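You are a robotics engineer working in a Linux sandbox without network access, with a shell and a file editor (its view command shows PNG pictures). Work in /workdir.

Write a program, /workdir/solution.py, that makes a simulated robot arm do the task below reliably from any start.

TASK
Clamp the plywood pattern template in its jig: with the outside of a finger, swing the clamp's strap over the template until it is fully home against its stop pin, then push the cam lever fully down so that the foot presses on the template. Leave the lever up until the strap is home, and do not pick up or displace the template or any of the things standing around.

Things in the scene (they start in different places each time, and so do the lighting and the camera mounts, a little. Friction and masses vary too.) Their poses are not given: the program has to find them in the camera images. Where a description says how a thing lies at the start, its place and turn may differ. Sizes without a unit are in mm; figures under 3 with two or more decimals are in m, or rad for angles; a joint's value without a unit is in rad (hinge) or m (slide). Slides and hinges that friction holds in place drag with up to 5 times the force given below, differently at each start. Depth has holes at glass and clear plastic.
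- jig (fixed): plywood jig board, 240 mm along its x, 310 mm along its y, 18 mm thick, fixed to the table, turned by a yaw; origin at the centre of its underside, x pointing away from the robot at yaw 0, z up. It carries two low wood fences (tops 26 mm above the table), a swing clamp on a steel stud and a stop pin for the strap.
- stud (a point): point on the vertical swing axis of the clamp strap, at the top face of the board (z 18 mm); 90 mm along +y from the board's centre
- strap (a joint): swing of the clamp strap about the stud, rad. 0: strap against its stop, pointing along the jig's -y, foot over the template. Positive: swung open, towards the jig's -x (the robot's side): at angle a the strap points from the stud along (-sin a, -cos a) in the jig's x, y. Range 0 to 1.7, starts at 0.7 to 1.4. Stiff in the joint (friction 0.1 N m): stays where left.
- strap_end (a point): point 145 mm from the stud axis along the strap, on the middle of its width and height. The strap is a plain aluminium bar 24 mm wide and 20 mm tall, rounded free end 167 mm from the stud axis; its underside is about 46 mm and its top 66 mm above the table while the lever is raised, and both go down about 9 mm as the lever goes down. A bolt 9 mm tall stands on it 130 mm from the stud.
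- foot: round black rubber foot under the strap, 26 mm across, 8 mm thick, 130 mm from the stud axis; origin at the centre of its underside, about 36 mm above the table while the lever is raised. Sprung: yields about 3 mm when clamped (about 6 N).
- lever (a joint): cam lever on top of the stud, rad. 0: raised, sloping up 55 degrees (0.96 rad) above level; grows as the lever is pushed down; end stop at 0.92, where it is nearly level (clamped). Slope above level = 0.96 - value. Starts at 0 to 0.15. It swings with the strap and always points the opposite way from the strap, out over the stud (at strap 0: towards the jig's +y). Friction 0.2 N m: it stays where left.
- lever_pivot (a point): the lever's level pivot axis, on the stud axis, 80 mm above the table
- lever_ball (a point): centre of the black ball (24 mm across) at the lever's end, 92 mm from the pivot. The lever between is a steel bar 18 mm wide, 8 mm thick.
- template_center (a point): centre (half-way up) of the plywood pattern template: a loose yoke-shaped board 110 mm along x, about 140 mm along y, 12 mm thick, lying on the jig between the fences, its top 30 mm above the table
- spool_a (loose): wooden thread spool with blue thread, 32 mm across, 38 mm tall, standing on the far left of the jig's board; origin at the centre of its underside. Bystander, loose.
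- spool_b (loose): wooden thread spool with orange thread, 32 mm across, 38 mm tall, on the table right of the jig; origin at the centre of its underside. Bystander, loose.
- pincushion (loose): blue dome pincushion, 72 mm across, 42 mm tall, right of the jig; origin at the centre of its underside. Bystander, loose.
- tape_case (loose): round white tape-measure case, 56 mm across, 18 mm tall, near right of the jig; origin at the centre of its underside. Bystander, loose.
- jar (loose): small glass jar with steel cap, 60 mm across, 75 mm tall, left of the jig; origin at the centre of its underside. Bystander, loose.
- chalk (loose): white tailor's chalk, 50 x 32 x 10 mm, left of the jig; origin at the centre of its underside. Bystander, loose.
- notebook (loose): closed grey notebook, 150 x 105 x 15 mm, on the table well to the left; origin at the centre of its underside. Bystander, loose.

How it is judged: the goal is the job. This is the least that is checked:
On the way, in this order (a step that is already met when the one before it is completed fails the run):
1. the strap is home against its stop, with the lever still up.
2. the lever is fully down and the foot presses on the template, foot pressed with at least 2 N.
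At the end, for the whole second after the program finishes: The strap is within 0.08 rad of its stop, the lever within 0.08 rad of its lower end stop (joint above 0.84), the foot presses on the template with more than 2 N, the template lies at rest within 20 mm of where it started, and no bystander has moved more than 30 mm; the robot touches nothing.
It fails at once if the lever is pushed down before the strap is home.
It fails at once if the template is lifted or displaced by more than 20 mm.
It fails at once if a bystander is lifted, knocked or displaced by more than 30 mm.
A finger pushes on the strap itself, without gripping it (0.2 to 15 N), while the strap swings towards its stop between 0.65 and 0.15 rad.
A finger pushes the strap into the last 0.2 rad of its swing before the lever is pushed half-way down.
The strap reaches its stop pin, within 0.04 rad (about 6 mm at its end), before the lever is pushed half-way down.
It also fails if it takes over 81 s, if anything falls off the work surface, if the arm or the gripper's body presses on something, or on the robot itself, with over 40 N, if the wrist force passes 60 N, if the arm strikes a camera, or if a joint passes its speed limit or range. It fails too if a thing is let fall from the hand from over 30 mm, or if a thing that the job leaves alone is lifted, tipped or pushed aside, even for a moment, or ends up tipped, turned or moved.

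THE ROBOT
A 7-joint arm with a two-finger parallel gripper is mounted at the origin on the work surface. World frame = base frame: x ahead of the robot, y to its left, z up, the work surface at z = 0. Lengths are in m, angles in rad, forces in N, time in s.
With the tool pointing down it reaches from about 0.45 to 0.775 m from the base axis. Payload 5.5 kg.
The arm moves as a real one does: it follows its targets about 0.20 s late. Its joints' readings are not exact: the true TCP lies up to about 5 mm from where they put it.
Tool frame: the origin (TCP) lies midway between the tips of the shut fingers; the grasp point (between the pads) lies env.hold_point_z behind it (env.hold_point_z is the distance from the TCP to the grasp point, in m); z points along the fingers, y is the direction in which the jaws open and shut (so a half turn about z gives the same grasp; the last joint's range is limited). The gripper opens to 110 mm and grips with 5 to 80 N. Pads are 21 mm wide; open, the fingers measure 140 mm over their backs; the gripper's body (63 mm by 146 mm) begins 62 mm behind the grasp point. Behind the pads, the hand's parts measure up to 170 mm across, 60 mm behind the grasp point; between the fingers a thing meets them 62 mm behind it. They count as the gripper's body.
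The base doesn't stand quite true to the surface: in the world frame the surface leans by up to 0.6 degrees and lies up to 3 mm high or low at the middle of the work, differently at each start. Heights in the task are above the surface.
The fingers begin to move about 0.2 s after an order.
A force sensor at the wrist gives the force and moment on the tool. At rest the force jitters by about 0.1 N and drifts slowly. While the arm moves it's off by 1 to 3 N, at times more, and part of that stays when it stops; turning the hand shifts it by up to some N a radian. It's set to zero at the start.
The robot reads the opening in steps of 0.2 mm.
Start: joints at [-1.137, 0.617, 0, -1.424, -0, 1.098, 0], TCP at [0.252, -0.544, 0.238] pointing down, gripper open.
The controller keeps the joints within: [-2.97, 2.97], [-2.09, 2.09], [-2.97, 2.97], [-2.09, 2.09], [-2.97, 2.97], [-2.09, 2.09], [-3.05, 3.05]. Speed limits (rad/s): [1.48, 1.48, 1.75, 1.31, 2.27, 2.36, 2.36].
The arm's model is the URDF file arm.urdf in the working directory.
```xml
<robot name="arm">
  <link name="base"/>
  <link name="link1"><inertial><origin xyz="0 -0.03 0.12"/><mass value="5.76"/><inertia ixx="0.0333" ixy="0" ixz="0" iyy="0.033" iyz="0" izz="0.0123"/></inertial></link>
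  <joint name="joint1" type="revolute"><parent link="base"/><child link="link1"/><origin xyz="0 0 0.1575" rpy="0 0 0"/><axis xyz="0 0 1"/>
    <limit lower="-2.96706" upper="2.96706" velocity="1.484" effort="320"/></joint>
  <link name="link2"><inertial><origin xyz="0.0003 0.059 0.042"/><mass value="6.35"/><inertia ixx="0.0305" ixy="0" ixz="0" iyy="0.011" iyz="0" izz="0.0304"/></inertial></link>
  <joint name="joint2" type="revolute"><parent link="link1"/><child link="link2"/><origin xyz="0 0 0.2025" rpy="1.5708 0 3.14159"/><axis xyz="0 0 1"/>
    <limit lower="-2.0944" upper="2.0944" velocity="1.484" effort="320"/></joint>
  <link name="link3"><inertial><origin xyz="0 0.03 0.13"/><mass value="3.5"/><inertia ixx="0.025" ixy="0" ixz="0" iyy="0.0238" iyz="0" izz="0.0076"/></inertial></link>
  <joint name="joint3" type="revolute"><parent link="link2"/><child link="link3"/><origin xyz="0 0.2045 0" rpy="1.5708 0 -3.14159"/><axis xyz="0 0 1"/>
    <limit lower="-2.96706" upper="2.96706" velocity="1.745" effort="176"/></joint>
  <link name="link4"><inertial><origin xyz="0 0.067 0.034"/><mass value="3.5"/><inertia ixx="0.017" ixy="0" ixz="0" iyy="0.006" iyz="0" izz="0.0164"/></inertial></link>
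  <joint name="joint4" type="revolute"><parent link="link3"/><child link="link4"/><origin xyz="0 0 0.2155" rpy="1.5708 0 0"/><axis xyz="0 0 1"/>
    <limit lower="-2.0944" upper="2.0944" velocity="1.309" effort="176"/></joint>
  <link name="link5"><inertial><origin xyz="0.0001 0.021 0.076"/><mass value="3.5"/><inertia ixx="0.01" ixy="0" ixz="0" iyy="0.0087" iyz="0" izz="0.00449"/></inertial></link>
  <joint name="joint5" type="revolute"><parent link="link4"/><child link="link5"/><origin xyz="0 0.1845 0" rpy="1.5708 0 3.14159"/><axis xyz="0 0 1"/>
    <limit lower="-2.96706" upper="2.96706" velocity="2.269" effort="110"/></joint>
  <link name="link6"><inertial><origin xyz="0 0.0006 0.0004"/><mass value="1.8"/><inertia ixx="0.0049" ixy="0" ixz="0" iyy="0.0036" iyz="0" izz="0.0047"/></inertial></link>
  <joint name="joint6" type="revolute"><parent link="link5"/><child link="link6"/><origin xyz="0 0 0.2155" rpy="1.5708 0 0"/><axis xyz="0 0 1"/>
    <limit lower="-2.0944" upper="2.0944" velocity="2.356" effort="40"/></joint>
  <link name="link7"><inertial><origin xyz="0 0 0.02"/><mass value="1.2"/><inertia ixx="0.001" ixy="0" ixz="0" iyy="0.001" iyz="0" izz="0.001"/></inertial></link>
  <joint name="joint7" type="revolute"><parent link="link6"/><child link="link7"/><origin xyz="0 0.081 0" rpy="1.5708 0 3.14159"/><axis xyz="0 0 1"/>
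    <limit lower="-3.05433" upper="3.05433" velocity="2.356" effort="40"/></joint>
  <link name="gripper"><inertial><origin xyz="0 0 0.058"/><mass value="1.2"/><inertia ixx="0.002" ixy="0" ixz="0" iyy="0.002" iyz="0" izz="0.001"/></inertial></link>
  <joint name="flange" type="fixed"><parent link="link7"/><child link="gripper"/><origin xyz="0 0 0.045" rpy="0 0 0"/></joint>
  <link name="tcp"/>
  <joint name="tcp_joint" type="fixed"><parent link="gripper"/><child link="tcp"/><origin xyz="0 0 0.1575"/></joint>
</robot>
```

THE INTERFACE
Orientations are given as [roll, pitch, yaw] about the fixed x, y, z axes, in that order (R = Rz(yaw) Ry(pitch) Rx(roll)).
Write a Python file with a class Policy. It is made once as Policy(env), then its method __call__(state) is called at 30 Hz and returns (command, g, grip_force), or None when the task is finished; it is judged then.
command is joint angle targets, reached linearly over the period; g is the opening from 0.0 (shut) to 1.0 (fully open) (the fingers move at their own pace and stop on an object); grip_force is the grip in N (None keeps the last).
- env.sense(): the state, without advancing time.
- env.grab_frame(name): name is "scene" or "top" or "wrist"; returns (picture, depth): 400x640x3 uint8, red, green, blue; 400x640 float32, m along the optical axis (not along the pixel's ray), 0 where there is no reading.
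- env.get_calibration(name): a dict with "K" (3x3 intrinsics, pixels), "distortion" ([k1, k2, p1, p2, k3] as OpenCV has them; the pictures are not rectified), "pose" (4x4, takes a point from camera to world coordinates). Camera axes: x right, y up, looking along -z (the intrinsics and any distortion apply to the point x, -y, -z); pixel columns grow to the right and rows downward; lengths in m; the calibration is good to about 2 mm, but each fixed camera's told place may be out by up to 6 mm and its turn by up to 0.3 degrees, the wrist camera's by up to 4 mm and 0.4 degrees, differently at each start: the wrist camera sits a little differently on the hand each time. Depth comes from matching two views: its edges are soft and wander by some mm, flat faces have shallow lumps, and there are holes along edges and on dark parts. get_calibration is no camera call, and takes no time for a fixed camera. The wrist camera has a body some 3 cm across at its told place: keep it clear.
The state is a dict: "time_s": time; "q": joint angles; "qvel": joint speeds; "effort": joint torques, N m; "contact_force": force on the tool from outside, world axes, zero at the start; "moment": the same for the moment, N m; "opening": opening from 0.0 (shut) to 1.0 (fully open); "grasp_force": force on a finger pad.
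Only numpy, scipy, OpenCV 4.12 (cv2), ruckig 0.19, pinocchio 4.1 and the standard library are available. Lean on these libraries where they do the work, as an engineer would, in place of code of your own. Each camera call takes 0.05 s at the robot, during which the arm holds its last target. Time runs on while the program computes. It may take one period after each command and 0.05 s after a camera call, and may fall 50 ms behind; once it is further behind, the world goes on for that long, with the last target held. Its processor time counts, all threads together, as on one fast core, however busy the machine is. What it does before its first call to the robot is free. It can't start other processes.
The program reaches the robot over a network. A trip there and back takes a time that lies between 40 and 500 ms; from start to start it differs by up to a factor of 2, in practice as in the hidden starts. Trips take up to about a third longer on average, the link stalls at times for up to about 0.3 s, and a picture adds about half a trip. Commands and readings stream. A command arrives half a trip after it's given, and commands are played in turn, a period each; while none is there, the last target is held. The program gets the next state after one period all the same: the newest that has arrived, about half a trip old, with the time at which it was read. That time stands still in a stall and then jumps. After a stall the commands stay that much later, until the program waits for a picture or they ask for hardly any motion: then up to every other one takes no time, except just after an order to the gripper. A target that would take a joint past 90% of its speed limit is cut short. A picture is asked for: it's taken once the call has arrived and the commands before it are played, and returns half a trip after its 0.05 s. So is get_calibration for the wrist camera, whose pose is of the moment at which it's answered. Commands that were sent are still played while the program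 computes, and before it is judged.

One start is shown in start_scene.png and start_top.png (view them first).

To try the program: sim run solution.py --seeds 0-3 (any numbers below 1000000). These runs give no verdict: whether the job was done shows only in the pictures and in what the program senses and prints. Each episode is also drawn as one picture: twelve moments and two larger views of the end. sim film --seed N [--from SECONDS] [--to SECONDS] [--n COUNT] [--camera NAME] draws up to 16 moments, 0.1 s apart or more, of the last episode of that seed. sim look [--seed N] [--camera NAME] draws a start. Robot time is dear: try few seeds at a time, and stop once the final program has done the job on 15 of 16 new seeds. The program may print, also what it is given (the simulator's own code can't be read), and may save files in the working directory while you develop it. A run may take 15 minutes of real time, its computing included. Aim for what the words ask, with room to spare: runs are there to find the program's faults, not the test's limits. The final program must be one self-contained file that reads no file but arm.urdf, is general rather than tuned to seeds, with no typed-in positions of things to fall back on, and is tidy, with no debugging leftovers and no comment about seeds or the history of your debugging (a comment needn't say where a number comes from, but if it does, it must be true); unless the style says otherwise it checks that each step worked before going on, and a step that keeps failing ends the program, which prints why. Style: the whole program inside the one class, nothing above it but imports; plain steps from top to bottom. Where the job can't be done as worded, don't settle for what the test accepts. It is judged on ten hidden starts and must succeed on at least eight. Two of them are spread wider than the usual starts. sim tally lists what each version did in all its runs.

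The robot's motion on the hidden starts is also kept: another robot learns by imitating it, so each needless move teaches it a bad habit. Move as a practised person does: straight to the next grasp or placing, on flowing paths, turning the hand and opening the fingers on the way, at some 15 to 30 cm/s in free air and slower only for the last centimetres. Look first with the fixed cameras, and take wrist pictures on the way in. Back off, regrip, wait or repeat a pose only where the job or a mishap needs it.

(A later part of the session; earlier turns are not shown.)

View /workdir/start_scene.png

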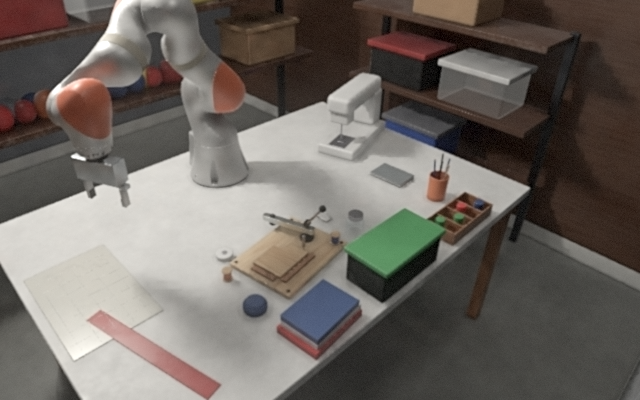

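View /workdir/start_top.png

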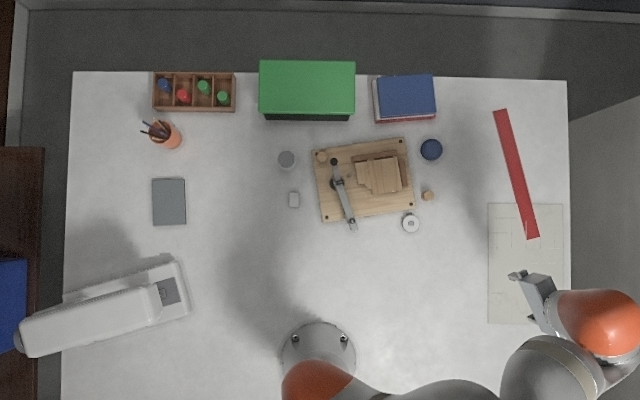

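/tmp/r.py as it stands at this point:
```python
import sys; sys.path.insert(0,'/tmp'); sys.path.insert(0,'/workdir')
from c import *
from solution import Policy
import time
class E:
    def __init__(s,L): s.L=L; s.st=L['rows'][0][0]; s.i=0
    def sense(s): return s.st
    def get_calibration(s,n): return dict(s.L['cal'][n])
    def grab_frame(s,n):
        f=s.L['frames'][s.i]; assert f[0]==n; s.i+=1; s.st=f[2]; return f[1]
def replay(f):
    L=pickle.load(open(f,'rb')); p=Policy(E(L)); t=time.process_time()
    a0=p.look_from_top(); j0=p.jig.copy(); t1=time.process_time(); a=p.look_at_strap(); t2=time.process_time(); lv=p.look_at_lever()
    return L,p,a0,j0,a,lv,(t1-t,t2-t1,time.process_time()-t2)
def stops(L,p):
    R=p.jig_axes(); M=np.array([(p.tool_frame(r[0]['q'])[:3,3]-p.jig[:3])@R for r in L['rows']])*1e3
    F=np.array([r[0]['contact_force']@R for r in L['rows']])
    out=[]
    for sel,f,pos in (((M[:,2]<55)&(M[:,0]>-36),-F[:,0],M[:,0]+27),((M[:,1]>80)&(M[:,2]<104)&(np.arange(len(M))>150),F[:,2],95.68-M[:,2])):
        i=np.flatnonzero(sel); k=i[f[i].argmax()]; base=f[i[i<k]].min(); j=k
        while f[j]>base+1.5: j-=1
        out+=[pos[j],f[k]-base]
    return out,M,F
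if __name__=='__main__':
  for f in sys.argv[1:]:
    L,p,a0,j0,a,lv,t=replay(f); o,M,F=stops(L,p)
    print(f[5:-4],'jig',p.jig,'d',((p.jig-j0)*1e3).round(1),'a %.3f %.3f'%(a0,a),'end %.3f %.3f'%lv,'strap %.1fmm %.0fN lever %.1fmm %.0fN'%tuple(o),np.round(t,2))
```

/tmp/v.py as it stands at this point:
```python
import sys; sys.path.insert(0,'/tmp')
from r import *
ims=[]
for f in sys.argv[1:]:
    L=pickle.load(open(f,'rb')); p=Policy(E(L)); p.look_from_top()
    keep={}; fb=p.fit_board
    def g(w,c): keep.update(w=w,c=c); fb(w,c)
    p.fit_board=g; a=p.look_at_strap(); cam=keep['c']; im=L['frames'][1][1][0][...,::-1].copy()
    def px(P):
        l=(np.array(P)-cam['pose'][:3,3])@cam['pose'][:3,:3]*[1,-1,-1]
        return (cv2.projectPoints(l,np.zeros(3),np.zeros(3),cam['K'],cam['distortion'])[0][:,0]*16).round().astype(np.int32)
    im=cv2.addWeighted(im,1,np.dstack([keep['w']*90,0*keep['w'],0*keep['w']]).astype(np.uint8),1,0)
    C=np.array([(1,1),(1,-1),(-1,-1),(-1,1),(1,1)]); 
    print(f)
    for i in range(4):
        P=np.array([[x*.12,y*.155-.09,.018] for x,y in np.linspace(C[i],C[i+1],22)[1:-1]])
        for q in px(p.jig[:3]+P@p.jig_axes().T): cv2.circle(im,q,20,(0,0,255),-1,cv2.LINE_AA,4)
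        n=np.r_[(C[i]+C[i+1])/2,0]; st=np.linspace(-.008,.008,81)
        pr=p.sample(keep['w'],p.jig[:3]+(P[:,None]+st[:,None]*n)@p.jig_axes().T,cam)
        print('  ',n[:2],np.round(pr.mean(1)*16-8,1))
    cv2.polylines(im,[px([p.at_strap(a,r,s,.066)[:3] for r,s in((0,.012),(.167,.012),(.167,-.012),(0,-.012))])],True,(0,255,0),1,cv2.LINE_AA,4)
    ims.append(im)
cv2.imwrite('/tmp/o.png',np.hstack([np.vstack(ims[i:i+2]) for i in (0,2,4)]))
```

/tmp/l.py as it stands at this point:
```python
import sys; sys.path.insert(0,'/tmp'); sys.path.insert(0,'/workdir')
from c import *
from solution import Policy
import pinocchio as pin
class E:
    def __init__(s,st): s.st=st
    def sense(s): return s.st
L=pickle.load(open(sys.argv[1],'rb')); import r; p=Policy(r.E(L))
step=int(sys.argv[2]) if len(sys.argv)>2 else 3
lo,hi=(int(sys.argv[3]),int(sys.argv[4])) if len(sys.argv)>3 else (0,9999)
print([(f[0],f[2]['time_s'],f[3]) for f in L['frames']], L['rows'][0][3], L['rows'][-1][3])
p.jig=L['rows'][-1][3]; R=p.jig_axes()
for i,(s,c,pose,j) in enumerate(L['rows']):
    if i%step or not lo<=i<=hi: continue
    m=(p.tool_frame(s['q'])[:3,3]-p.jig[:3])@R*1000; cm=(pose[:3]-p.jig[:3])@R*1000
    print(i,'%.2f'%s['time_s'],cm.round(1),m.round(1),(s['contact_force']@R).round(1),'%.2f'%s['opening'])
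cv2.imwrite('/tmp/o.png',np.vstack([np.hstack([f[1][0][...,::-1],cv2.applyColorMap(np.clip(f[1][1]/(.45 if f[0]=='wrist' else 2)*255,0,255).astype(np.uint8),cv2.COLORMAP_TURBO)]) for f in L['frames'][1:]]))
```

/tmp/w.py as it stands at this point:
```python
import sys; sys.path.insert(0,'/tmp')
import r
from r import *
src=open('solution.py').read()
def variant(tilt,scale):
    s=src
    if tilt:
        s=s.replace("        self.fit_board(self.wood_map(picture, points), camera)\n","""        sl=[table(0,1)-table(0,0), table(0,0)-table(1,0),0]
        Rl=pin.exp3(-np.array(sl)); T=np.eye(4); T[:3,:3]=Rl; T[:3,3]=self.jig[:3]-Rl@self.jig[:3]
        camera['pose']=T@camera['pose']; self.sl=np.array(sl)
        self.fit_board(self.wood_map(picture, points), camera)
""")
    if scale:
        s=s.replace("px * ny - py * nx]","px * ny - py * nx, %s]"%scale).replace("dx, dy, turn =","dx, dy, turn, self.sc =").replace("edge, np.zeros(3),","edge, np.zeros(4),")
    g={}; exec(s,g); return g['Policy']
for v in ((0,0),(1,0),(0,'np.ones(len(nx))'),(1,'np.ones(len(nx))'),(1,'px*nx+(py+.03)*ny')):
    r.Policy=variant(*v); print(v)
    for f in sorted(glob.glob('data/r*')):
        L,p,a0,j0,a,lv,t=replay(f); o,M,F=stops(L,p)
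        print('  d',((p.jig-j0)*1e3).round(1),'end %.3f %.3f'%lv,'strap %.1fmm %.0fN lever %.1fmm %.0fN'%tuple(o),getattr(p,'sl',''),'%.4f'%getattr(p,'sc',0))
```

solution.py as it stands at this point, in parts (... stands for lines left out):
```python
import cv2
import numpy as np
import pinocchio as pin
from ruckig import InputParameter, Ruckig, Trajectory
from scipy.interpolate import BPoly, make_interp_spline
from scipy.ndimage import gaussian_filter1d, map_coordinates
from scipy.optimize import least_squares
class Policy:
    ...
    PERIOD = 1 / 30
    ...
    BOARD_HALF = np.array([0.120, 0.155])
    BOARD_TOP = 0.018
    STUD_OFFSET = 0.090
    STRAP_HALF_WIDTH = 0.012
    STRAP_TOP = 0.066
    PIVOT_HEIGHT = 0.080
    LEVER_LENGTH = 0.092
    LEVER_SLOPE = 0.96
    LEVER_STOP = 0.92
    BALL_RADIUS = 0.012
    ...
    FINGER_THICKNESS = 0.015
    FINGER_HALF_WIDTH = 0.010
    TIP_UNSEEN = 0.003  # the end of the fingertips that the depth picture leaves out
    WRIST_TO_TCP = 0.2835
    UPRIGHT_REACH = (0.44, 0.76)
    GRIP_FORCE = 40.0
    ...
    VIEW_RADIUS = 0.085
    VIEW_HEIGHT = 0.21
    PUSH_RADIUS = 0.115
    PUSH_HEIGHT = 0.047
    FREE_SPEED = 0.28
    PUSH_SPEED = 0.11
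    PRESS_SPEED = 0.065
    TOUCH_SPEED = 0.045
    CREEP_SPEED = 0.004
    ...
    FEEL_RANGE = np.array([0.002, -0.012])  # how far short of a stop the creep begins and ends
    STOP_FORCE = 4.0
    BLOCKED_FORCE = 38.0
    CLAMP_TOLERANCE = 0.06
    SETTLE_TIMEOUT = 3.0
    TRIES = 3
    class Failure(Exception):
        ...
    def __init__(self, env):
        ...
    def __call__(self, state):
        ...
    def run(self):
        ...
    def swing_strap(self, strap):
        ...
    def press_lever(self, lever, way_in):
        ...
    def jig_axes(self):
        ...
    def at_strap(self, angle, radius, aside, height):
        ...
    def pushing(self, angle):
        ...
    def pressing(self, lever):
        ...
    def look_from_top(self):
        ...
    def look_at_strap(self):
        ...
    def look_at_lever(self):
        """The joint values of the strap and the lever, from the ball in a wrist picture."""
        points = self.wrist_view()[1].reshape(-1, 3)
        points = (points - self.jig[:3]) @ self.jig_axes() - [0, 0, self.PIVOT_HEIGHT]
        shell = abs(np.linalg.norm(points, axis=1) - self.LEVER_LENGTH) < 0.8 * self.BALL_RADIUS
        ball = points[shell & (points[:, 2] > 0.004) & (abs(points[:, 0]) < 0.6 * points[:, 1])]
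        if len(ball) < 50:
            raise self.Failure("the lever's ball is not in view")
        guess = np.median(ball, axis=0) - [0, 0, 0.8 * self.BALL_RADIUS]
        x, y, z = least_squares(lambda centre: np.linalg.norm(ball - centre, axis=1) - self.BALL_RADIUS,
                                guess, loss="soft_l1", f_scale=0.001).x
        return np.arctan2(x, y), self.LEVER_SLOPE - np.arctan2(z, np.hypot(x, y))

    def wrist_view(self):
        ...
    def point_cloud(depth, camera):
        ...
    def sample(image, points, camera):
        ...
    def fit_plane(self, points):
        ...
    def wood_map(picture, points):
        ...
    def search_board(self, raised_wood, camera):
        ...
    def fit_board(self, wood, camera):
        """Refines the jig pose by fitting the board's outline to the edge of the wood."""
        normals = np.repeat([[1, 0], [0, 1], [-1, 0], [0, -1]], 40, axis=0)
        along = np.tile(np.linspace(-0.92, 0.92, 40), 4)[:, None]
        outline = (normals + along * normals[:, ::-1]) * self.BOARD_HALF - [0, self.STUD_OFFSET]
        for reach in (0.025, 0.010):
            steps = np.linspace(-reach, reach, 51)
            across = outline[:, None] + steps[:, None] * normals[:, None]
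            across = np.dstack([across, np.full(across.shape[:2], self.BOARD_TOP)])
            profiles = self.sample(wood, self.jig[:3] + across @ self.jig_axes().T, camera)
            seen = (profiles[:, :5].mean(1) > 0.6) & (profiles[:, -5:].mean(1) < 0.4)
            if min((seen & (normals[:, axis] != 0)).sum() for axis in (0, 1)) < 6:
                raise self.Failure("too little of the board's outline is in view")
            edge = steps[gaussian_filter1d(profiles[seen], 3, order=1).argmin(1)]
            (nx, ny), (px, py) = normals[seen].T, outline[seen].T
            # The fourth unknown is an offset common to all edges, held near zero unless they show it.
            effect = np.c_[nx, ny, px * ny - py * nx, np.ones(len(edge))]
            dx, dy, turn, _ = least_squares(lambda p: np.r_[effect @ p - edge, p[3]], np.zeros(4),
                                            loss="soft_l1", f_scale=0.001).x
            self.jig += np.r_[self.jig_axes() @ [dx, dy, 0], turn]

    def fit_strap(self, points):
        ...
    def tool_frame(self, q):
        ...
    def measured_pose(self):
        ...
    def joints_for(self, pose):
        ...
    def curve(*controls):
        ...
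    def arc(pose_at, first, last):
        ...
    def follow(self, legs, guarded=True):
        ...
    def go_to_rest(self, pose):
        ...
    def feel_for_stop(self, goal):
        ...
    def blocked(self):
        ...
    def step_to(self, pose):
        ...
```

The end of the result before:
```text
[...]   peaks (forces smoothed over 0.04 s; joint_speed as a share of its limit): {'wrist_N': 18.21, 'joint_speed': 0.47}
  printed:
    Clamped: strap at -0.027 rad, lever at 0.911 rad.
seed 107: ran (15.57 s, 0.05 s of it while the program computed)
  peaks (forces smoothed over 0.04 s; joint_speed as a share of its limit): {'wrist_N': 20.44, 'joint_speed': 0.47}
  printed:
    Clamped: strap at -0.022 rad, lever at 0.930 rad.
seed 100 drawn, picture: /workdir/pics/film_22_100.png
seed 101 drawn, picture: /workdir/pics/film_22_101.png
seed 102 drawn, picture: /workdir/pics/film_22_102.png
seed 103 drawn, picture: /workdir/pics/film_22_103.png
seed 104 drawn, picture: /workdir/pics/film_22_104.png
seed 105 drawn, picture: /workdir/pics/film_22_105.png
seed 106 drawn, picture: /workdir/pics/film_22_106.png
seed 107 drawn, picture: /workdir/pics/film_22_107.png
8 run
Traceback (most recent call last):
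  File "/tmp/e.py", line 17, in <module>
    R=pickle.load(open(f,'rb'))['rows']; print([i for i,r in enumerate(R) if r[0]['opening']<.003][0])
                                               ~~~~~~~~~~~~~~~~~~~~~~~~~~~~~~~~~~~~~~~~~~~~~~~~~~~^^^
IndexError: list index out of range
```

```bash
cd /workdir; python3 -c "
import pickle,glob
for f in sorted(glob.glob('data/r*'))[:4]:
    R=pickle.load(open(f,'rb'))['rows']; print([i for i,r in enumerate(R) if r[0]['opening']<.02][0], R[-1][0]['opening'])"; awk 'length>110' solution.py; sim run solution.py --seeds 108-115; sim tally
python3 - <<'E'
import cv2,glob,numpy as np
for k,rg in enumerate((range(100,108),range(108,116))):
    T=[]
    for s in rg:
        a=cv2.imread(glob.glob(f'pics/film_*_{s}.png')[-1])
        t=np.hstack([cv2.resize(a[0+90:200,90:240],(450,330),interpolation=cv2.INTER_CUBIC)[:, :0],cv2.resize(a[760:1125,100:540],(398,330)),cv2.resize(a[790:990,830:1110],(462,330),interpolation=cv2.INTER_CUBIC)])
        cv2.putText(t,str(s),(5,20),0,.7,(0,255,255),2); T.append(t)
    cv2.imwrite(f'/tmp/end{k}.png',np.hstack([np.vstack(T[:4]),np.vstack(T[4:])]))
E
```

View /tmp/end0.png

View /tmp/end1.png

```text
25 0.004470588235294118
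27 0.004470588235294118
25 0.004470588235294118
27 0.004470588235294118
seed 108: ran (15.32 s, 0.11 s of it while the program computed)
  peaks (forces smoothed over 0.04 s; joint_speed as a share of its limit): {'wrist_N': 17.83, 'joint_speed': 0.46}
  printed:
    Clamped: strap at -0.032 rad, lever at 0.919 rad.
seed 109: ran (14.87 s, 0.13 s of it while the program computed)
  peaks (forces smoothed over 0.04 s; joint_speed as a share of its limit): {'wrist_N': 18.46, 'joint_speed': 0.46}
  printed:
    Stopped: the strap is -0.07 rad off its stop after pressing the lever
seed 110: ran (16.01 s, 0.12 s of it while the program computed)
  peaks (forces smoothed over 0.04 s; joint_speed as a share of its limit): {'wrist_N': 21.58, 'joint_speed': 0.45}
  printed:
    Clamped: strap at -0.029 rad, lever at 0.933 rad.
seed 111: ran (16.22 s, 0.11 s of it while the program computed)
  peaks (forces smoothed over 0.04 s; joint_speed as a share of its limit): {'wrist_N': 20.96, 'joint_speed': 0.48}
  printed:
    Clamped: strap at -0.031 rad, lever at 0.928 rad.
seed 112: ran (16.67 s, 0.12 s of it while the program computed)
  peaks (forces smoothed over 0.04 s; joint_speed as a share of its limit): {'wrist_N': 18.54, 'joint_speed': 0.58}
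  printed:
    Clamped: strap at -0.014 rad, lever at 0.929 rad.
seed 113: ran (15.79 s, 0.13 s of it while the program computed)
  peaks (forces smoothed over 0.04 s; joint_speed as a share of its limit): {'wrist_N': 24.22, 'joint_speed': 0.47}
  printed:
    Clamped: strap at -0.025 rad, lever at 0.929 rad.
seed 114: ran (14.82 s, 0.16 s of it while the program computed)
  peaks (forces smoothed over 0.04 s; joint_speed as a share of its limit): {'wrist_N': 21.17, 'joint_speed': 0.4}
  printed:
    Clamped: strap at -0.034 rad, lever at 0.945 rad.
seed 115: ran (15.86 s, 0.11 s of it while the program computed)
  peaks (forces smoothed over 0.04 s; joint_speed as a share of its limit): {'wrist_N': 20.69, 'joint_speed': 0.45}
  printed:
    Clamped: strap at -0.020 rad, lever at 0.938 rad.
seed 108 drawn, picture: /workdir/pics/film_30_108.png
seed 109 drawn, picture: /workdir/pics/film_30_109.png
seed 110 drawn, picture: /workdir/pics/film_30_110.png
seed 111 drawn, picture: /workdir/pics/film_30_111.png
seed 112 drawn, picture: /workdir/pics/film_30_112.png
seed 113 drawn, picture: /workdir/pics/film_30_113.png
seed 114 drawn, picture: /workdir/pics/film_30_114.png
seed 115 drawn, picture: /workdir/pics/film_30_115.png
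8 run
version 1, probe.py: 6 runs, on seeds 0-5; peak wrist force 0 N, highest fall 0 mm, largest shift of a thing to be left alone 0 mm
version 2, dev.py: 1 runs, on seeds 0; peak wrist force 26 N, highest fall 0 mm, largest shift of a thing to be left alone 0 mm
version 3, dev.py: 5 runs, on seeds 1-5; peak wrist force 29 N, highest fall 0 mm, largest shift of a thing to be left alone 0 mm
version 4, dev.py: 2 runs, on seeds 6-7; peak wrist force 24 N, highest fall 0 mm, largest shift of a thing to be left alone 0 mm
version 5, solution.py as it stands: 16 runs, on seeds 100-115; peak wrist force 32 N, highest fall 0 mm, largest shift of a thing to be left alone 0 mm
```

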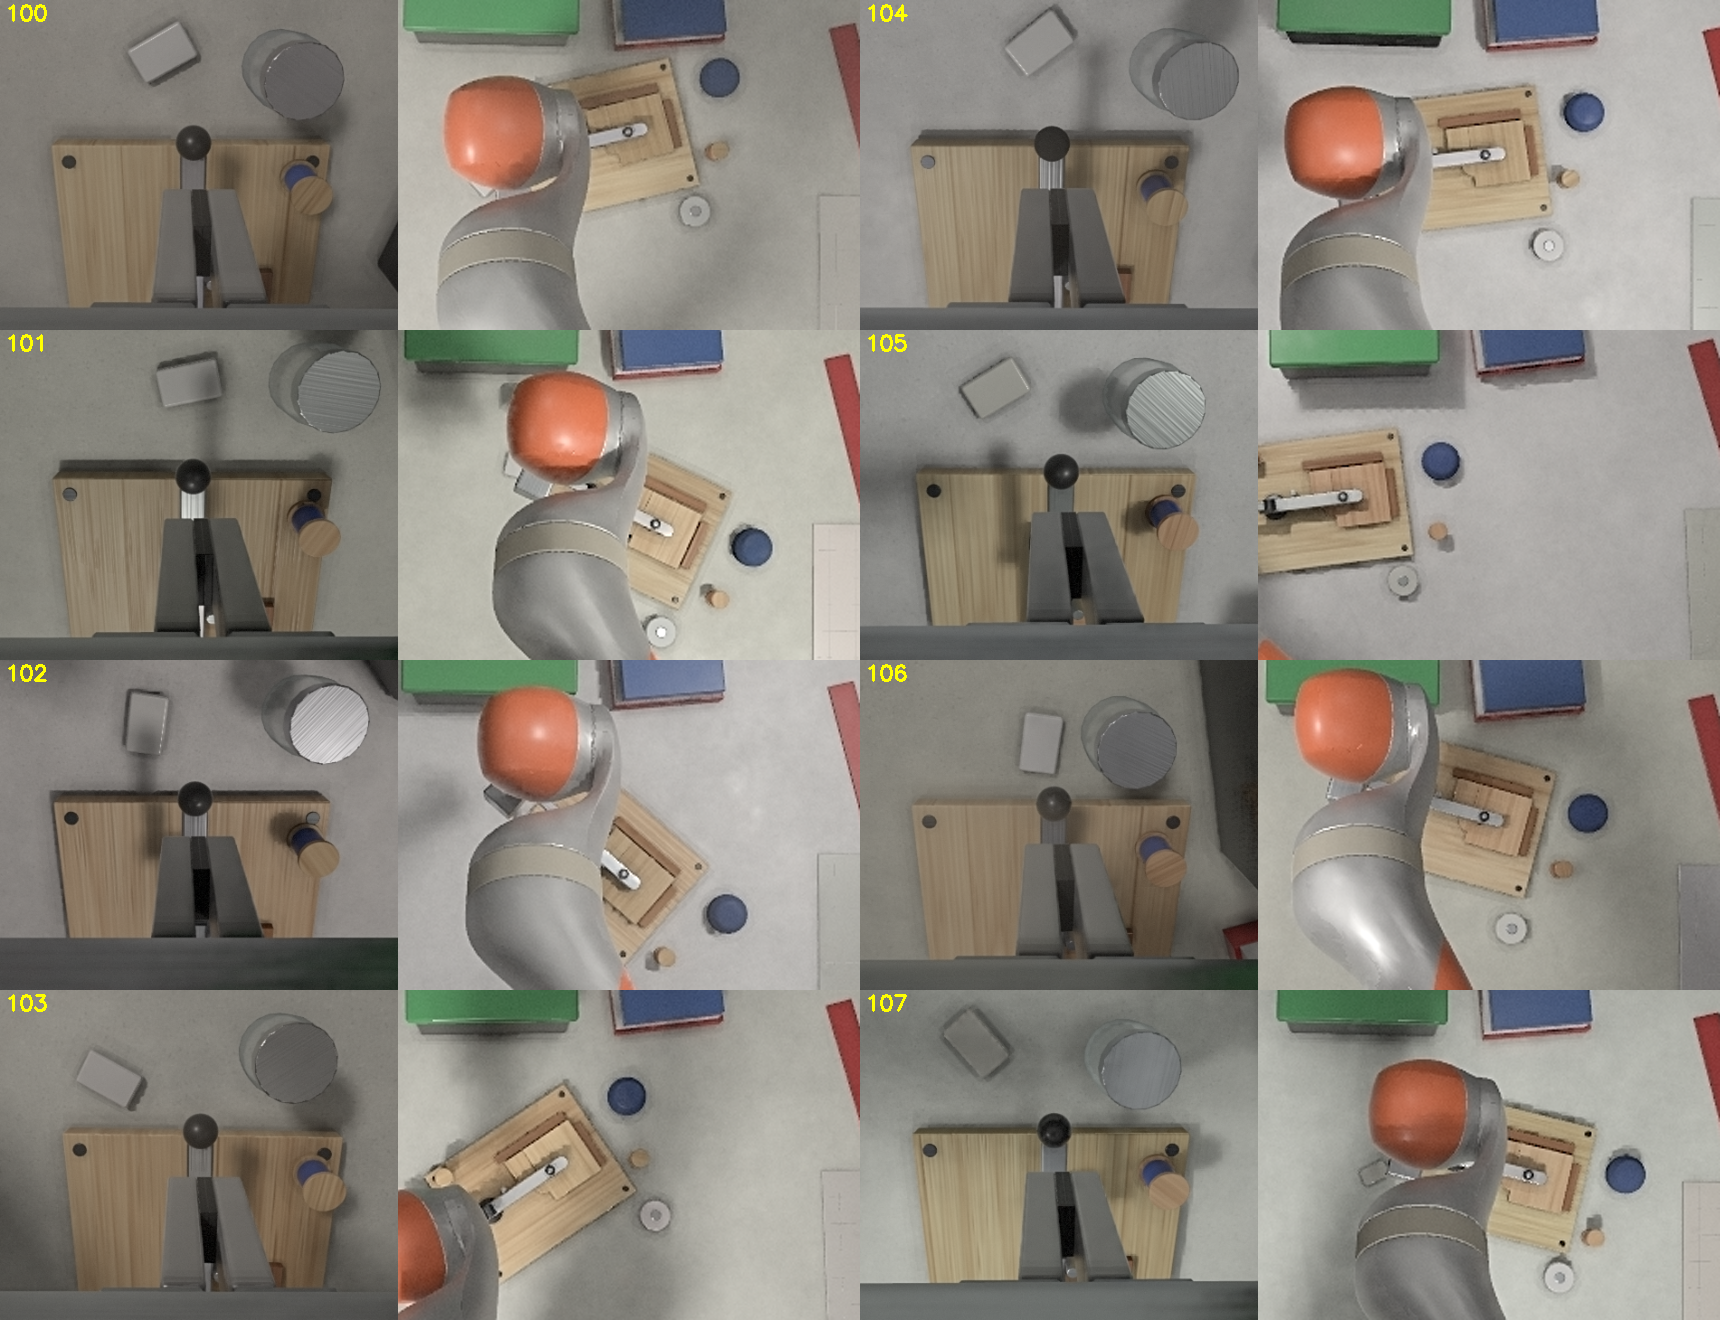

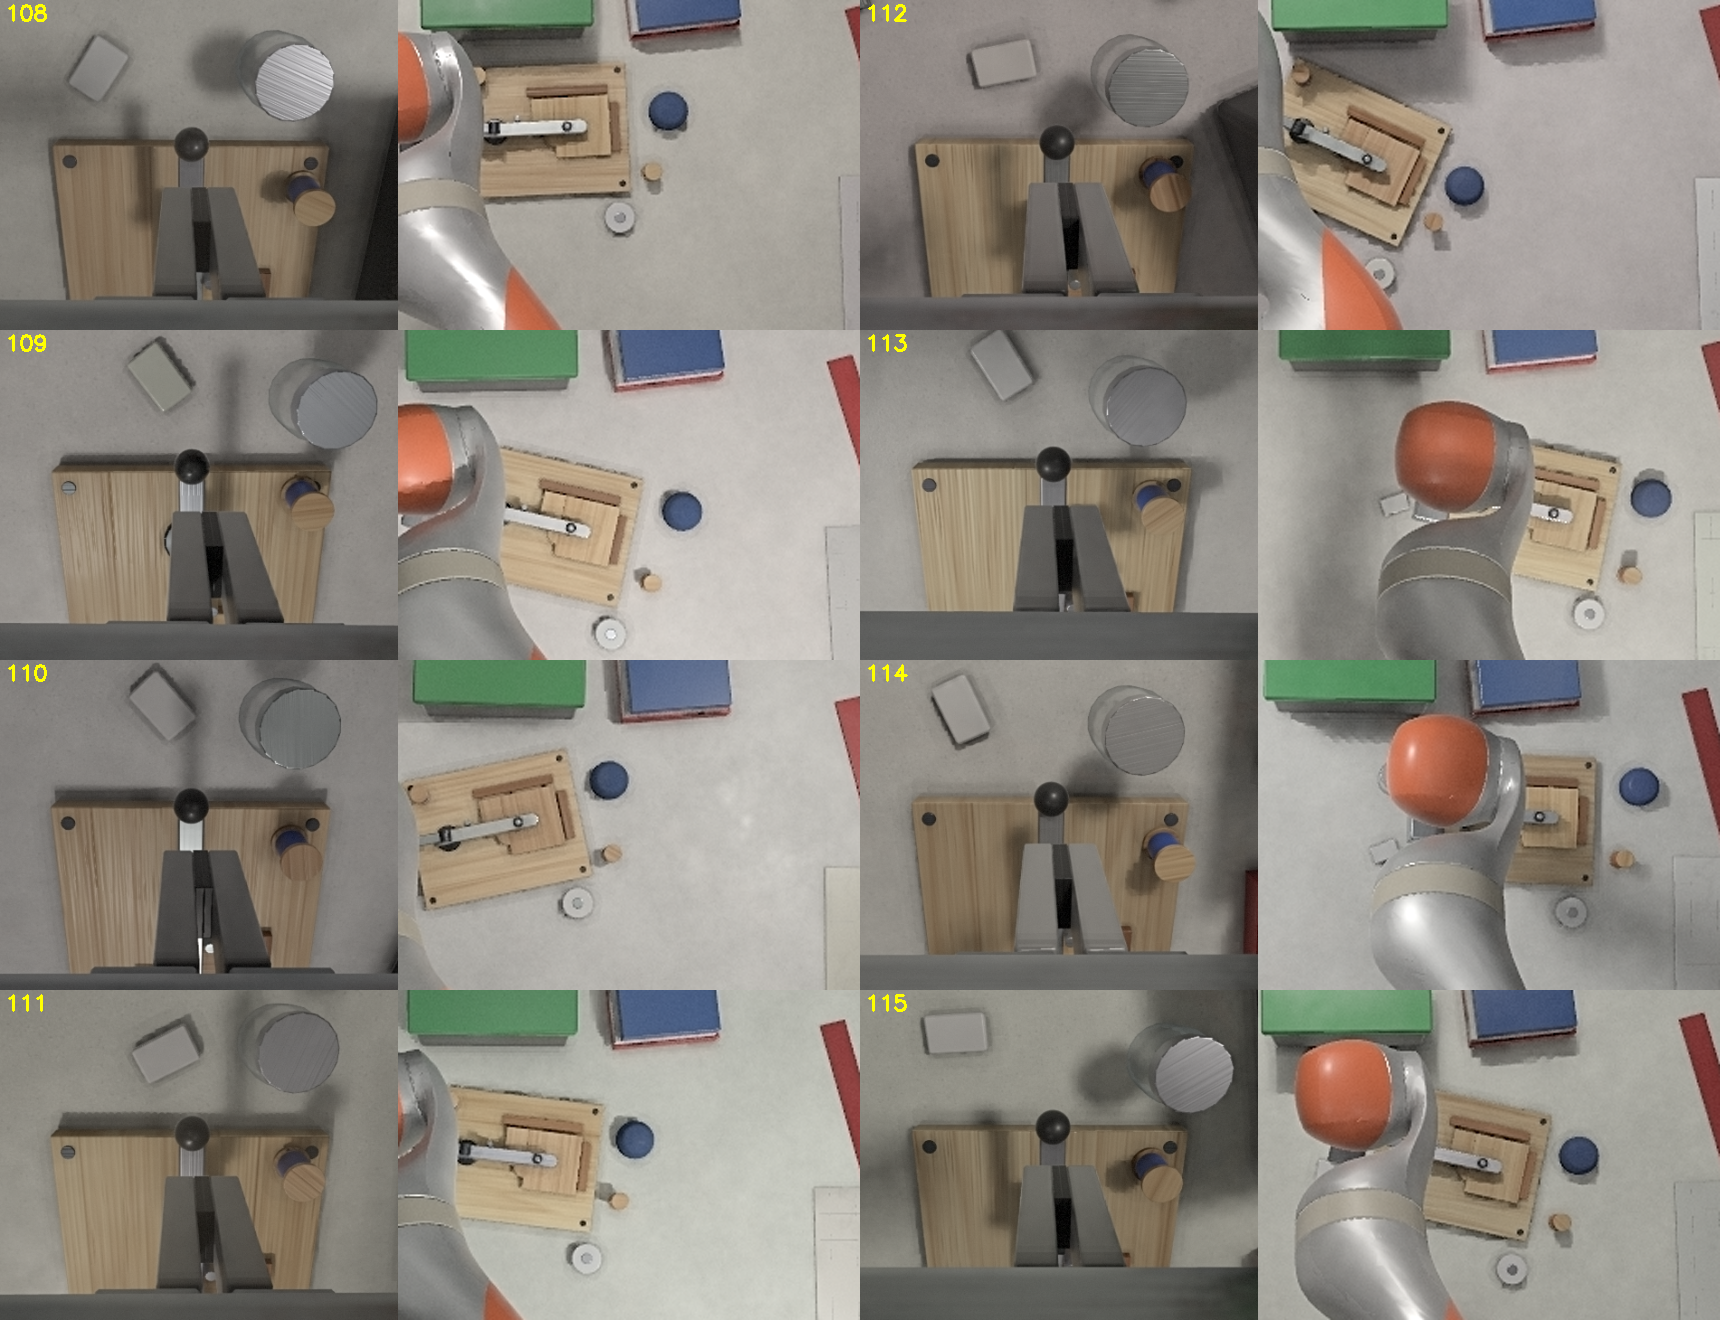

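```bash
cd /workdir; cp solution.py /tmp/v5.py; cat solution.py wrap.txt > dev.py; sim run dev.py --seeds 109-109; f=$(ls -t data/r* | head -1); python3 /tmp/r.py $f;  python3 /tmp/v.py $f $f $f $f $f $f | head -5; cp /tmp/o.png /tmp/o1.png; python3 /tmp/l.py $f 2 66 110
```

```text
seed 109: ran (14.97 s, 0.19 s of it while the program computed)
  peaks (forces smoothed over 0.04 s; joint_speed as a share of its limit): {'wrist_N': 19.35, 'joint_speed': 0.46}
  printed:
    Stopped: the strap is -0.06 rad off its stop after pressing the lever
    data/r21585726.pkl
seed 109 drawn, picture: /workdir/pics/film_31_109.png
1 run
r21585726 jig [ 0.562   0.04    0.004  -0.2674] d [  6.7   4.3   4.  -27.2] a 0.769 0.769 end -0.062 0.933 strap -1.3mm 10N lever 1.9mm 18N [0.57 0.27 0.32]
data/r21585726.pkl
   [1. 0.] [ nan  nan  nan  nan  nan  nan  nan  nan  0.1 -0.   0.3  0.2  0.2  0.4  0.6  0.6  0.7  0.7  1.   0.8]
   [ 0. -1.] [ 1.1  1.1  1.   0.5  0.3  0.4  0.3  0.1  0.1  0.2 -0.4 -1.  -0.5 -0.1 -0.8 -0.6 -0.3 -0.8 -1.2 -2.8]
   [-1.  0.] [ 2.3  4.2  3.3 -1.9  5.6  5.1  1.8 -7.7 -8.  -0.3 -0.1  0.1  0.3  0.3  0.4  0.4  0.5  0.6  0.7  0.8]
   [0. 1.] [-0.3 -0.5 -0.  -0.1 -0.   0.1  0.3  0.3  0.2  nan  nan  nan  nan  nan  nan  nan  nan  nan  nan  nan]
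[('top', 0.5583, 0), ('wrist', 3.9917, 88), ('wrist', 13.575, 363)] [ 0.5553  0.0356  0.     -0.2402] [ 0.562   0.04    0.004  -0.2673]
66 2.90 [ -68.5 -108.9  207.9] [ -84.2 -228.4  213.6] [ 0.6 -0.6  0.9] 0.00
68 2.97 [-66.5 -94.8 207.3] [ -81.6 -209.9  212.8] [ 0.1 -0.7 -0.5] 0.00
70 3.03 [-64.9 -83.9 206.8] [ -79.  -191.5  211.9] [ 0.6 -1.7  0.6] 0.00
72 3.09 [-63.8 -76.  206.4] [ -76.7 -175.4  211.1] [ 0.8 -1.4  1.3] 0.00
74 3.17 [-63.1 -71.2 206.1] [ -73.8 -154.8  210.2] [ 1.  -1.4  1.2] 0.00
76 3.23 [-62.8 -69.1 206. ] [ -71.7 -139.2  209.4] [ 1.4 -0.7  0.2] 0.00
78 3.30 [-62.8 -68.6 206. ] [ -69.1 -120.4  208.5] [1.2 0.3 0.1] 0.00
80 3.33 [-62.8 -68.6 206. ] [ -68.1 -112.9  208.2] [ 0.6  0.8 -1.2] 0.00
82 3.43 [-62.8 -68.6 206. ] [-65.7 -93.7 207.2] [ 1.6  0.6 -0.1] 0.00
84 3.49 [-62.8 -68.6 206. ] [-64.7 -85.3 206.8] [1.  1.  0.6] 0.00
86 3.55 [-62.8 -68.6 206. ] [-64.  -79.  206.5] [ 0.7  0.8 -0.1] 0.00
88 3.63 [-62.8 -68.6 206. ] [-63.3 -73.5 206.3] [1.3 0.1 0.4] 0.00
90 4.12 [-63.2 -68.4 205.5] [-62.8 -68.6 206. ] [ 1.  -0.8 -0. ] 0.00
92 4.19 [-64.6 -67.7 203.7] [-62.8 -68.6 206. ] [ 1.  -0.8 -0. ] 0.00
94 4.26 [-67.5 -66.3 199.6] [-62.8 -68.6 206. ] [ 0.9 -0.8 -0.1] 0.00
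96 4.30 [-72.  -64.1 192.9] [-62.8 -68.6 206. ] [ 1.  -0.8  0. ] 0.00
98 4.39 [-77.6 -61.3 183.3] [-62.8 -68.6 206. ] [ 1.1 -0.9  0.1] 0.00
100 4.46 [-84.  -58.2 170.5] [-63.  -68.5 205.7] [ 0.9 -0.9  0.5] 0.00
102 4.53 [-90.3 -55.1 155. ] [-63.7 -68.1 204.7] [ 1.1 -1.   0.3] 0.00
104 4.58 [-96.  -52.4 137.7] [-65.  -67.5 202.9] [ 1.7 -1.1  0.4] 0.00
106 4.66 [-100.5  -50.3  119.8] [-67.9 -66.  198.4] [ 1.9 -1.6  1.5] 0.00
108 4.72 [-103.8  -48.8  101.8] [-71.8 -64.  192. ] [ 1.4 -0.9  1. ] 0.00
110 4.77 [-105.9  -48.2   85.1] [-74.7 -62.4 186.6] [ 1.6 -0.9  1.6] 0.00
```

View /tmp/o1.png

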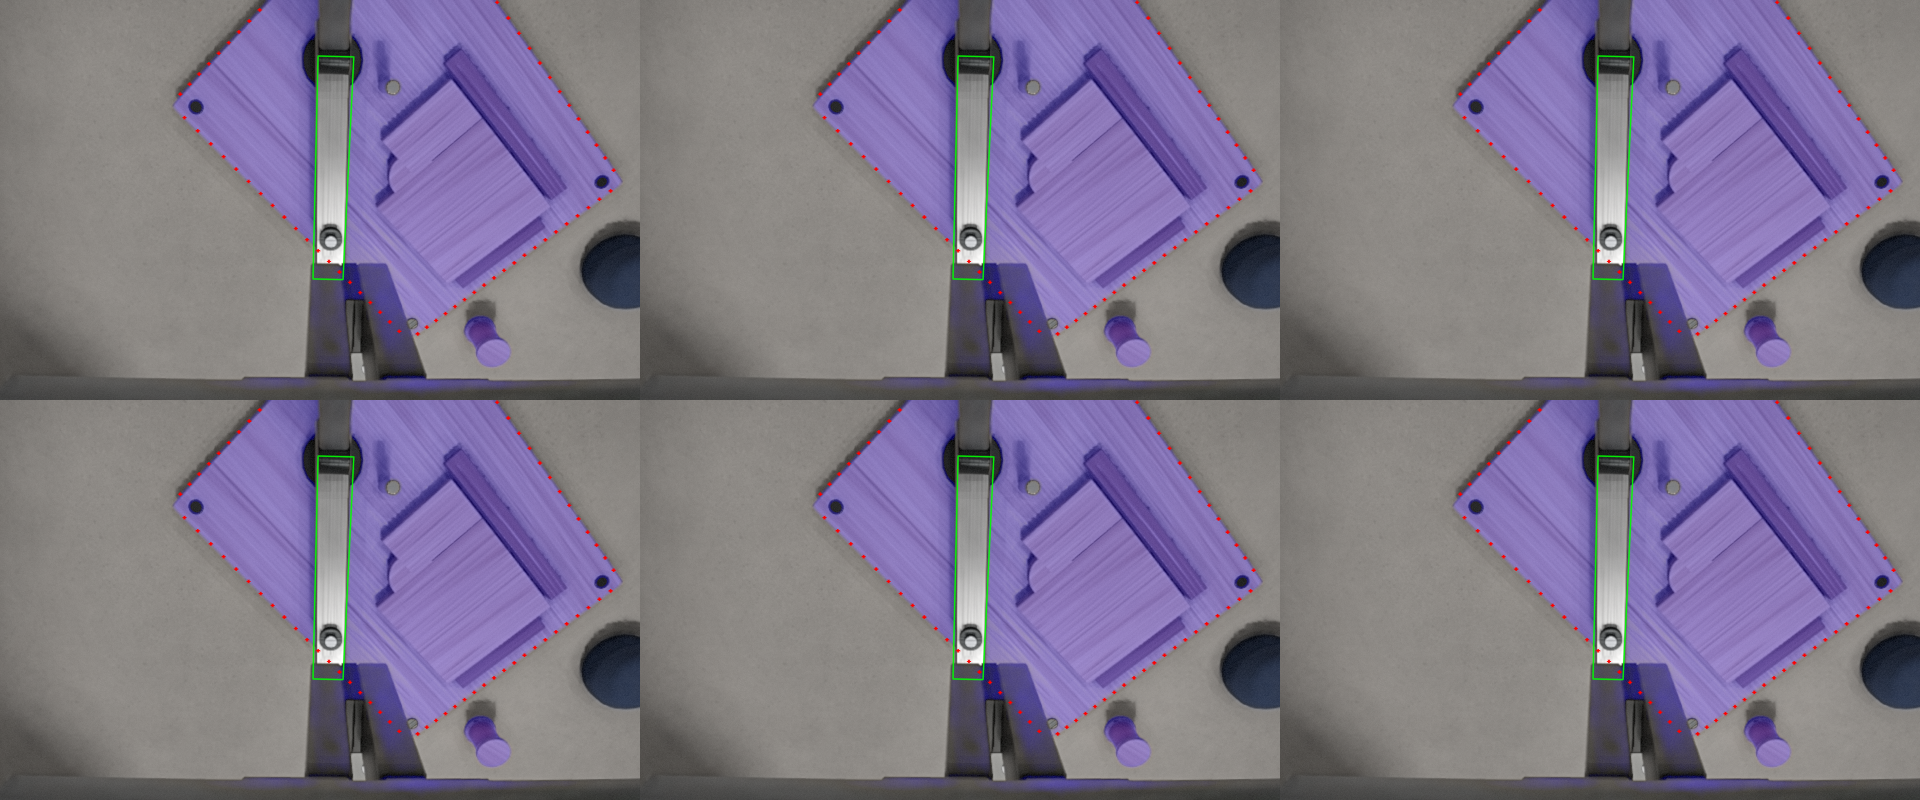

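```bash
cd /workdir; cat > /tmp/w.py <<'E'
import sys; sys.path.insert(0,'/tmp')
import r
from r import *
src=open('/tmp/v5.py').read()
def variant(mask,loss,tilt,it):
    s=src
    if tilt:
        s=s.replace("        self.fit_board(self.wood_map(picture, points), camera)\n","""        sl=[table(0,1)-table(0,0), table(0,0)-table(1,0),0]
        Rl=pin.exp3(-np.array(sl)); T=np.eye(4); T[:3,:3]=Rl; T[:3,3]=self.jig[:3]-Rl@self.jig[:3]
        camera['pose']=T@camera['pose']; self.sl=np.array(sl)
        self.fit_board(self.wood_map(picture, points), camera)
""")
    if mask: s=s.replace("self.fit_board(self.wood_map(picture, points), camera)","self.fit_board(np.where(cv2.dilate((points[...,2]>.045).astype(np.uint8),np.ones((7,7))),np.nan,self.wood_map(picture, points)), camera)").replace("< 0.4)\n","< 0.4) & np.isfinite(profiles).all(1)\n")
    s=s.replace('loss="soft_l1", f_scale=0.001).x\n            self.jig','loss="%s", f_scale=0.001,gtol=%g).x\n            self.jig'%(loss,it))
    g={}; exec(s,g); return g['Policy']
fs=[f for f in sorted(glob.glob('data/r*')) if not f.startswith('data/r213')]
for v in ((0,'soft_l1',0,1e-8),(0,'soft_l1',0,1e-14),(1,'soft_l1',0,1e-8),(1,'cauchy',0,1e-14),(1,'cauchy',1,1e-14)):
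    r.Policy=variant(*v); print(v)
    for f in fs:
        L,p,a0,j0,a,lv,t=replay(f); o,M,F=stops(L,p); j1=p.jig.copy(); R=p.jig_axes()
        p.env.i-=1
        pic,pts,cam=p.wrist_view(); pts[...,2]-=p.jig[2]; p.fit_board(p.wood_map(pic,pts),cam); j2=p.jig.copy(); p.env.i-=1; lv2=p.look_at_lever()
        print('  d',((j1-j0)*1e3).round(1),'end %.3f %.3f'%lv,'strap %.1fmm lever %.1fmm'%(o[0],o[2]),'refit',((j2-j1)[:3]@R*1e3).round(1),'%.3f'%(j2-j1)[3],'-> %.3f'%lv2[0],getattr(p,'sl',''))
E
python3 /tmp/w.py
```

```text
(0, 'soft_l1', 0, 1e-08)
  d [ 1.5  2.3  3.6 -9.9] end 0.005 0.912 strap 2.2mm lever 0.3mm refit [-0.1  4.   0. ] -0.002 -> 0.005 
  d [  2.4  -2.6   0.6 -15.2] end -0.018 0.916 strap 0.8mm lever 0.3mm refit [-0.8  7.5  0. ] -0.001 -> -0.010 
  d [  5.4   3.2  -1.2 -16.7] end -0.013 0.918 strap 1.0mm lever 1.3mm refit [-0.4  5.4  0. ] -0.007 -> -0.016 
  d [ 5.5 -2.2  3.9 -4.5] end -0.010 0.922 strap 1.2mm lever 1.1mm refit [-0.9  5.7  0. ] -0.001 -> -0.001 
  d [  5.4  -6.7   2.1 -13.8] end 0.000 0.924 strap 2.2mm lever 2.5mm refit [-0.3  5.6  0. ] -0.002 -> 0.001 
  d [  3.3   0.1   0.6 -13.2] end -0.005 0.923 strap 2.6mm lever 0.6mm refit [-0.   6.4  0. ] -0.003 -> -0.006 
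  d [  6.7   4.3   4.  -27.2] end -0.062 0.933 strap -1.3mm lever 1.9mm refit [-3.6  8.   0. ] 0.000 -> -0.024 
(0, 'soft_l1', 0, 1e-14)
  d [ 1.5  2.3  3.6 -9.9] end 0.005 0.912 strap 2.2mm lever 0.3mm refit [-0.1  4.   0. ] -0.002 -> 0.005 
  d [  2.4  -2.6   0.6 -15.2] end -0.018 0.916 strap 0.8mm lever 0.3mm refit [-0.8  7.5  0. ] -0.001 -> -0.010 
  d [  5.4   3.2  -1.2 -16.7] end -0.013 0.918 strap 1.0mm lever 1.3mm refit [-0.4  5.4  0. ] -0.007 -> -0.016 
  d [ 5.5 -2.2  3.9 -4.5] end -0.010 0.922 strap 1.2mm lever 1.1mm refit [-0.9  5.7  0. ] -0.001 -> -0.001 
  d [  5.4  -6.7   2.1 -13.8] end 0.000 0.924 strap 2.2mm lever 2.5mm refit [-0.3  5.6  0. ] -0.002 -> 0.001 
  d [  3.3   0.1   0.6 -13.2] end -0.005 0.923 strap 2.6mm lever 0.6mm refit [-0.   6.4  0. ] -0.003 -> -0.006 
  d [  6.7   4.3   4.  -27.2] end -0.062 0.933 strap -1.3mm lever 1.9mm refit [-3.6  8.   0. ] 0.000 -> -0.024 
(1, 'soft_l1', 0, 1e-08)
  d [ 1.5  2.3  3.6 -9.9] end 0.006 0.912 strap 2.2mm lever 0.3mm refit [-0.1  4.   0. ] -0.002 -> 0.005 
  d [  2.4  -2.6   0.6 -15. ] end -0.017 0.916 strap 0.8mm lever 0.3mm refit [-0.7  7.5  0. ] -0.002 -> -0.011 
  d [  5.3   3.2  -1.2 -16.3] end -0.012 0.918 strap 1.0mm lever 1.3mm refit [-0.3  5.4  0. ] -0.007 -> -0.017 
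  d [ 5.5 -2.1  3.9 -4.6] end -0.010 0.922 strap 1.2mm lever 1.1mm refit [-0.9  5.7  0. ] -0.001 -> -0.001 
  d [  5.5  -6.7   2.1 -13.9] end -0.001 0.924 strap 2.2mm lever 2.5mm refit [-0.4  5.6  0. ] -0.001 -> 0.001 
  d [  3.3   0.1   0.6 -12.8] end -0.004 0.923 strap 2.6mm lever 0.6mm refit [0.  6.4 0. ] -0.004 -> -0.006 
  d [  6.7   4.3   4.  -26.2] end -0.061 0.933 strap -1.3mm lever 1.9mm refit [-3.6  8.1  0. ] -0.000 -> -0.024 
(1, 'cauchy', 0, 1e-14)
  d [ 1.4  2.3  3.6 -8.2] end 0.008 0.912 strap 2.3mm lever 0.3mm refit [0. 4. 0.] -0.002 -> 0.005 
  d [  2.1  -2.5   0.6 -13.9] end -0.017 0.916 strap 0.8mm lever 0.3mm refit [-0.7  7.6  0. ] -0.002 -> -0.012 
  d [  5.3   3.1  -1.2 -15.4] end -0.011 0.918 strap 1.1mm lever 1.3mm refit [-0.3  5.5  0. ] -0.007 -> -0.016 
  d [ 5.5 -2.2  3.9 -5.5] end -0.009 0.922 strap 1.2mm lever 1.1mm refit [-0.9  5.7  0. ] -0.002 -> -0.001 
  d [  5.5  -6.7   2.1 -13.3] end 0.000 0.925 strap 2.1mm lever 2.5mm refit [-0.3  5.8  0. ] -0.002 -> 0.001 
  d [  3.   -0.    0.6 -10. ] end -0.002 0.923 strap 2.5mm lever 0.6mm refit [0.1 6.3 0. ] -0.005 -> -0.007 
  d [  6.7   4.3   4.  -26.7] end -0.061 0.933 strap -1.3mm lever 1.9mm refit [-3.7  8.2  0. ] 0.000 -> -0.022 
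(1, 'cauchy', 1, 1e-14)
  d [  2.8   1.    3.6 -11.4] end -0.010 0.913 strap 1.4mm lever 0.3mm refit [-1.2  5.3  0. ] 0.000 -> 0.004 [ 0.0126 -0.0021  0.    ]
  d [  2.4  -3.3   0.6 -15.2] end -0.022 0.917 strap 0.6mm lever 0.3mm refit [-1.   8.4  0. ] -0.001 -> -0.011 [ 0.0062 -0.0085  0.    ]
  d [  5.1   3.   -1.2 -14.7] end -0.008 0.918 strap 1.2mm lever 1.3mm refit [-0.1  5.5  0. ] -0.008 -> -0.016 [ 0.0046 -0.0111  0.    ]
  d [ 5.7 -2.3  3.9 -7.1] end -0.014 0.922 strap 1.1mm lever 1.1mm refit [-1.2  5.8  0. ] 0.001 -> 0.000 [0.0008 0.0043 0.    ]
  d [  5.8  -6.9   2.1 -15.4] end -0.006 0.925 strap 2.0mm lever 2.5mm refit [-0.7  5.9  0. ] 0.000 -> 0.002 [0.0026 0.0067 0.    ]
  d [  4.   -1.3   0.6 -12.8] end -0.018 0.924 strap 1.7mm lever 0.6mm refit [-1.1  7.5  0. ] -0.002 -> -0.006 [ 0.0101 -0.0064  0.    ]
  d [  6.1   5.1   4.  -23.8] end -0.050 0.933 strap -0.9mm lever 1.9mm refit [-3.   7.6  0. ] -0.003 -> -0.022 [-0.0087 -0.013   0.    ]
```

```bash
cd /workdir; cmp solution.py /tmp/v5.py && echo unchanged; sim tally; mkdir -p /tmp/dev && mv probe.py dev.py wrap.txt data /tmp/dev/; rm -rf __pycache__; ls
```

```text
unchanged
version 1, probe.py: 6 runs, on seeds 0-5; peak wrist force 0 N, highest fall 0 mm, largest shift of a thing to be left alone 0 mm
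version 2, dev.py: 1 runs, on seeds 0; peak wrist force 26 N, highest fall 0 mm, largest shift of a thing to be left alone 0 mm
version 3, dev.py: 5 runs, on seeds 1-5; peak wrist force 29 N, highest fall 0 mm, largest shift of a thing to be left alone 0 mm
version 4, dev.py: 2 runs, on seeds 6-7; peak wrist force 24 N, highest fall 0 mm, largest shift of a thing to be left alone 0 mm
version 5, solution.py as it stands: 16 runs, on seeds 100-115; peak wrist force 32 N, highest fall 0 mm, largest shift of a thing to be left alone 0 mm
version 6, dev.py: 1 runs, on seeds 109; peak wrist force 19 N, highest fall 0 mm, largest shift of a thing to be left alone 0 mm
arm.urdf
pics
solution.py
start_scene.png
start_top.png
```

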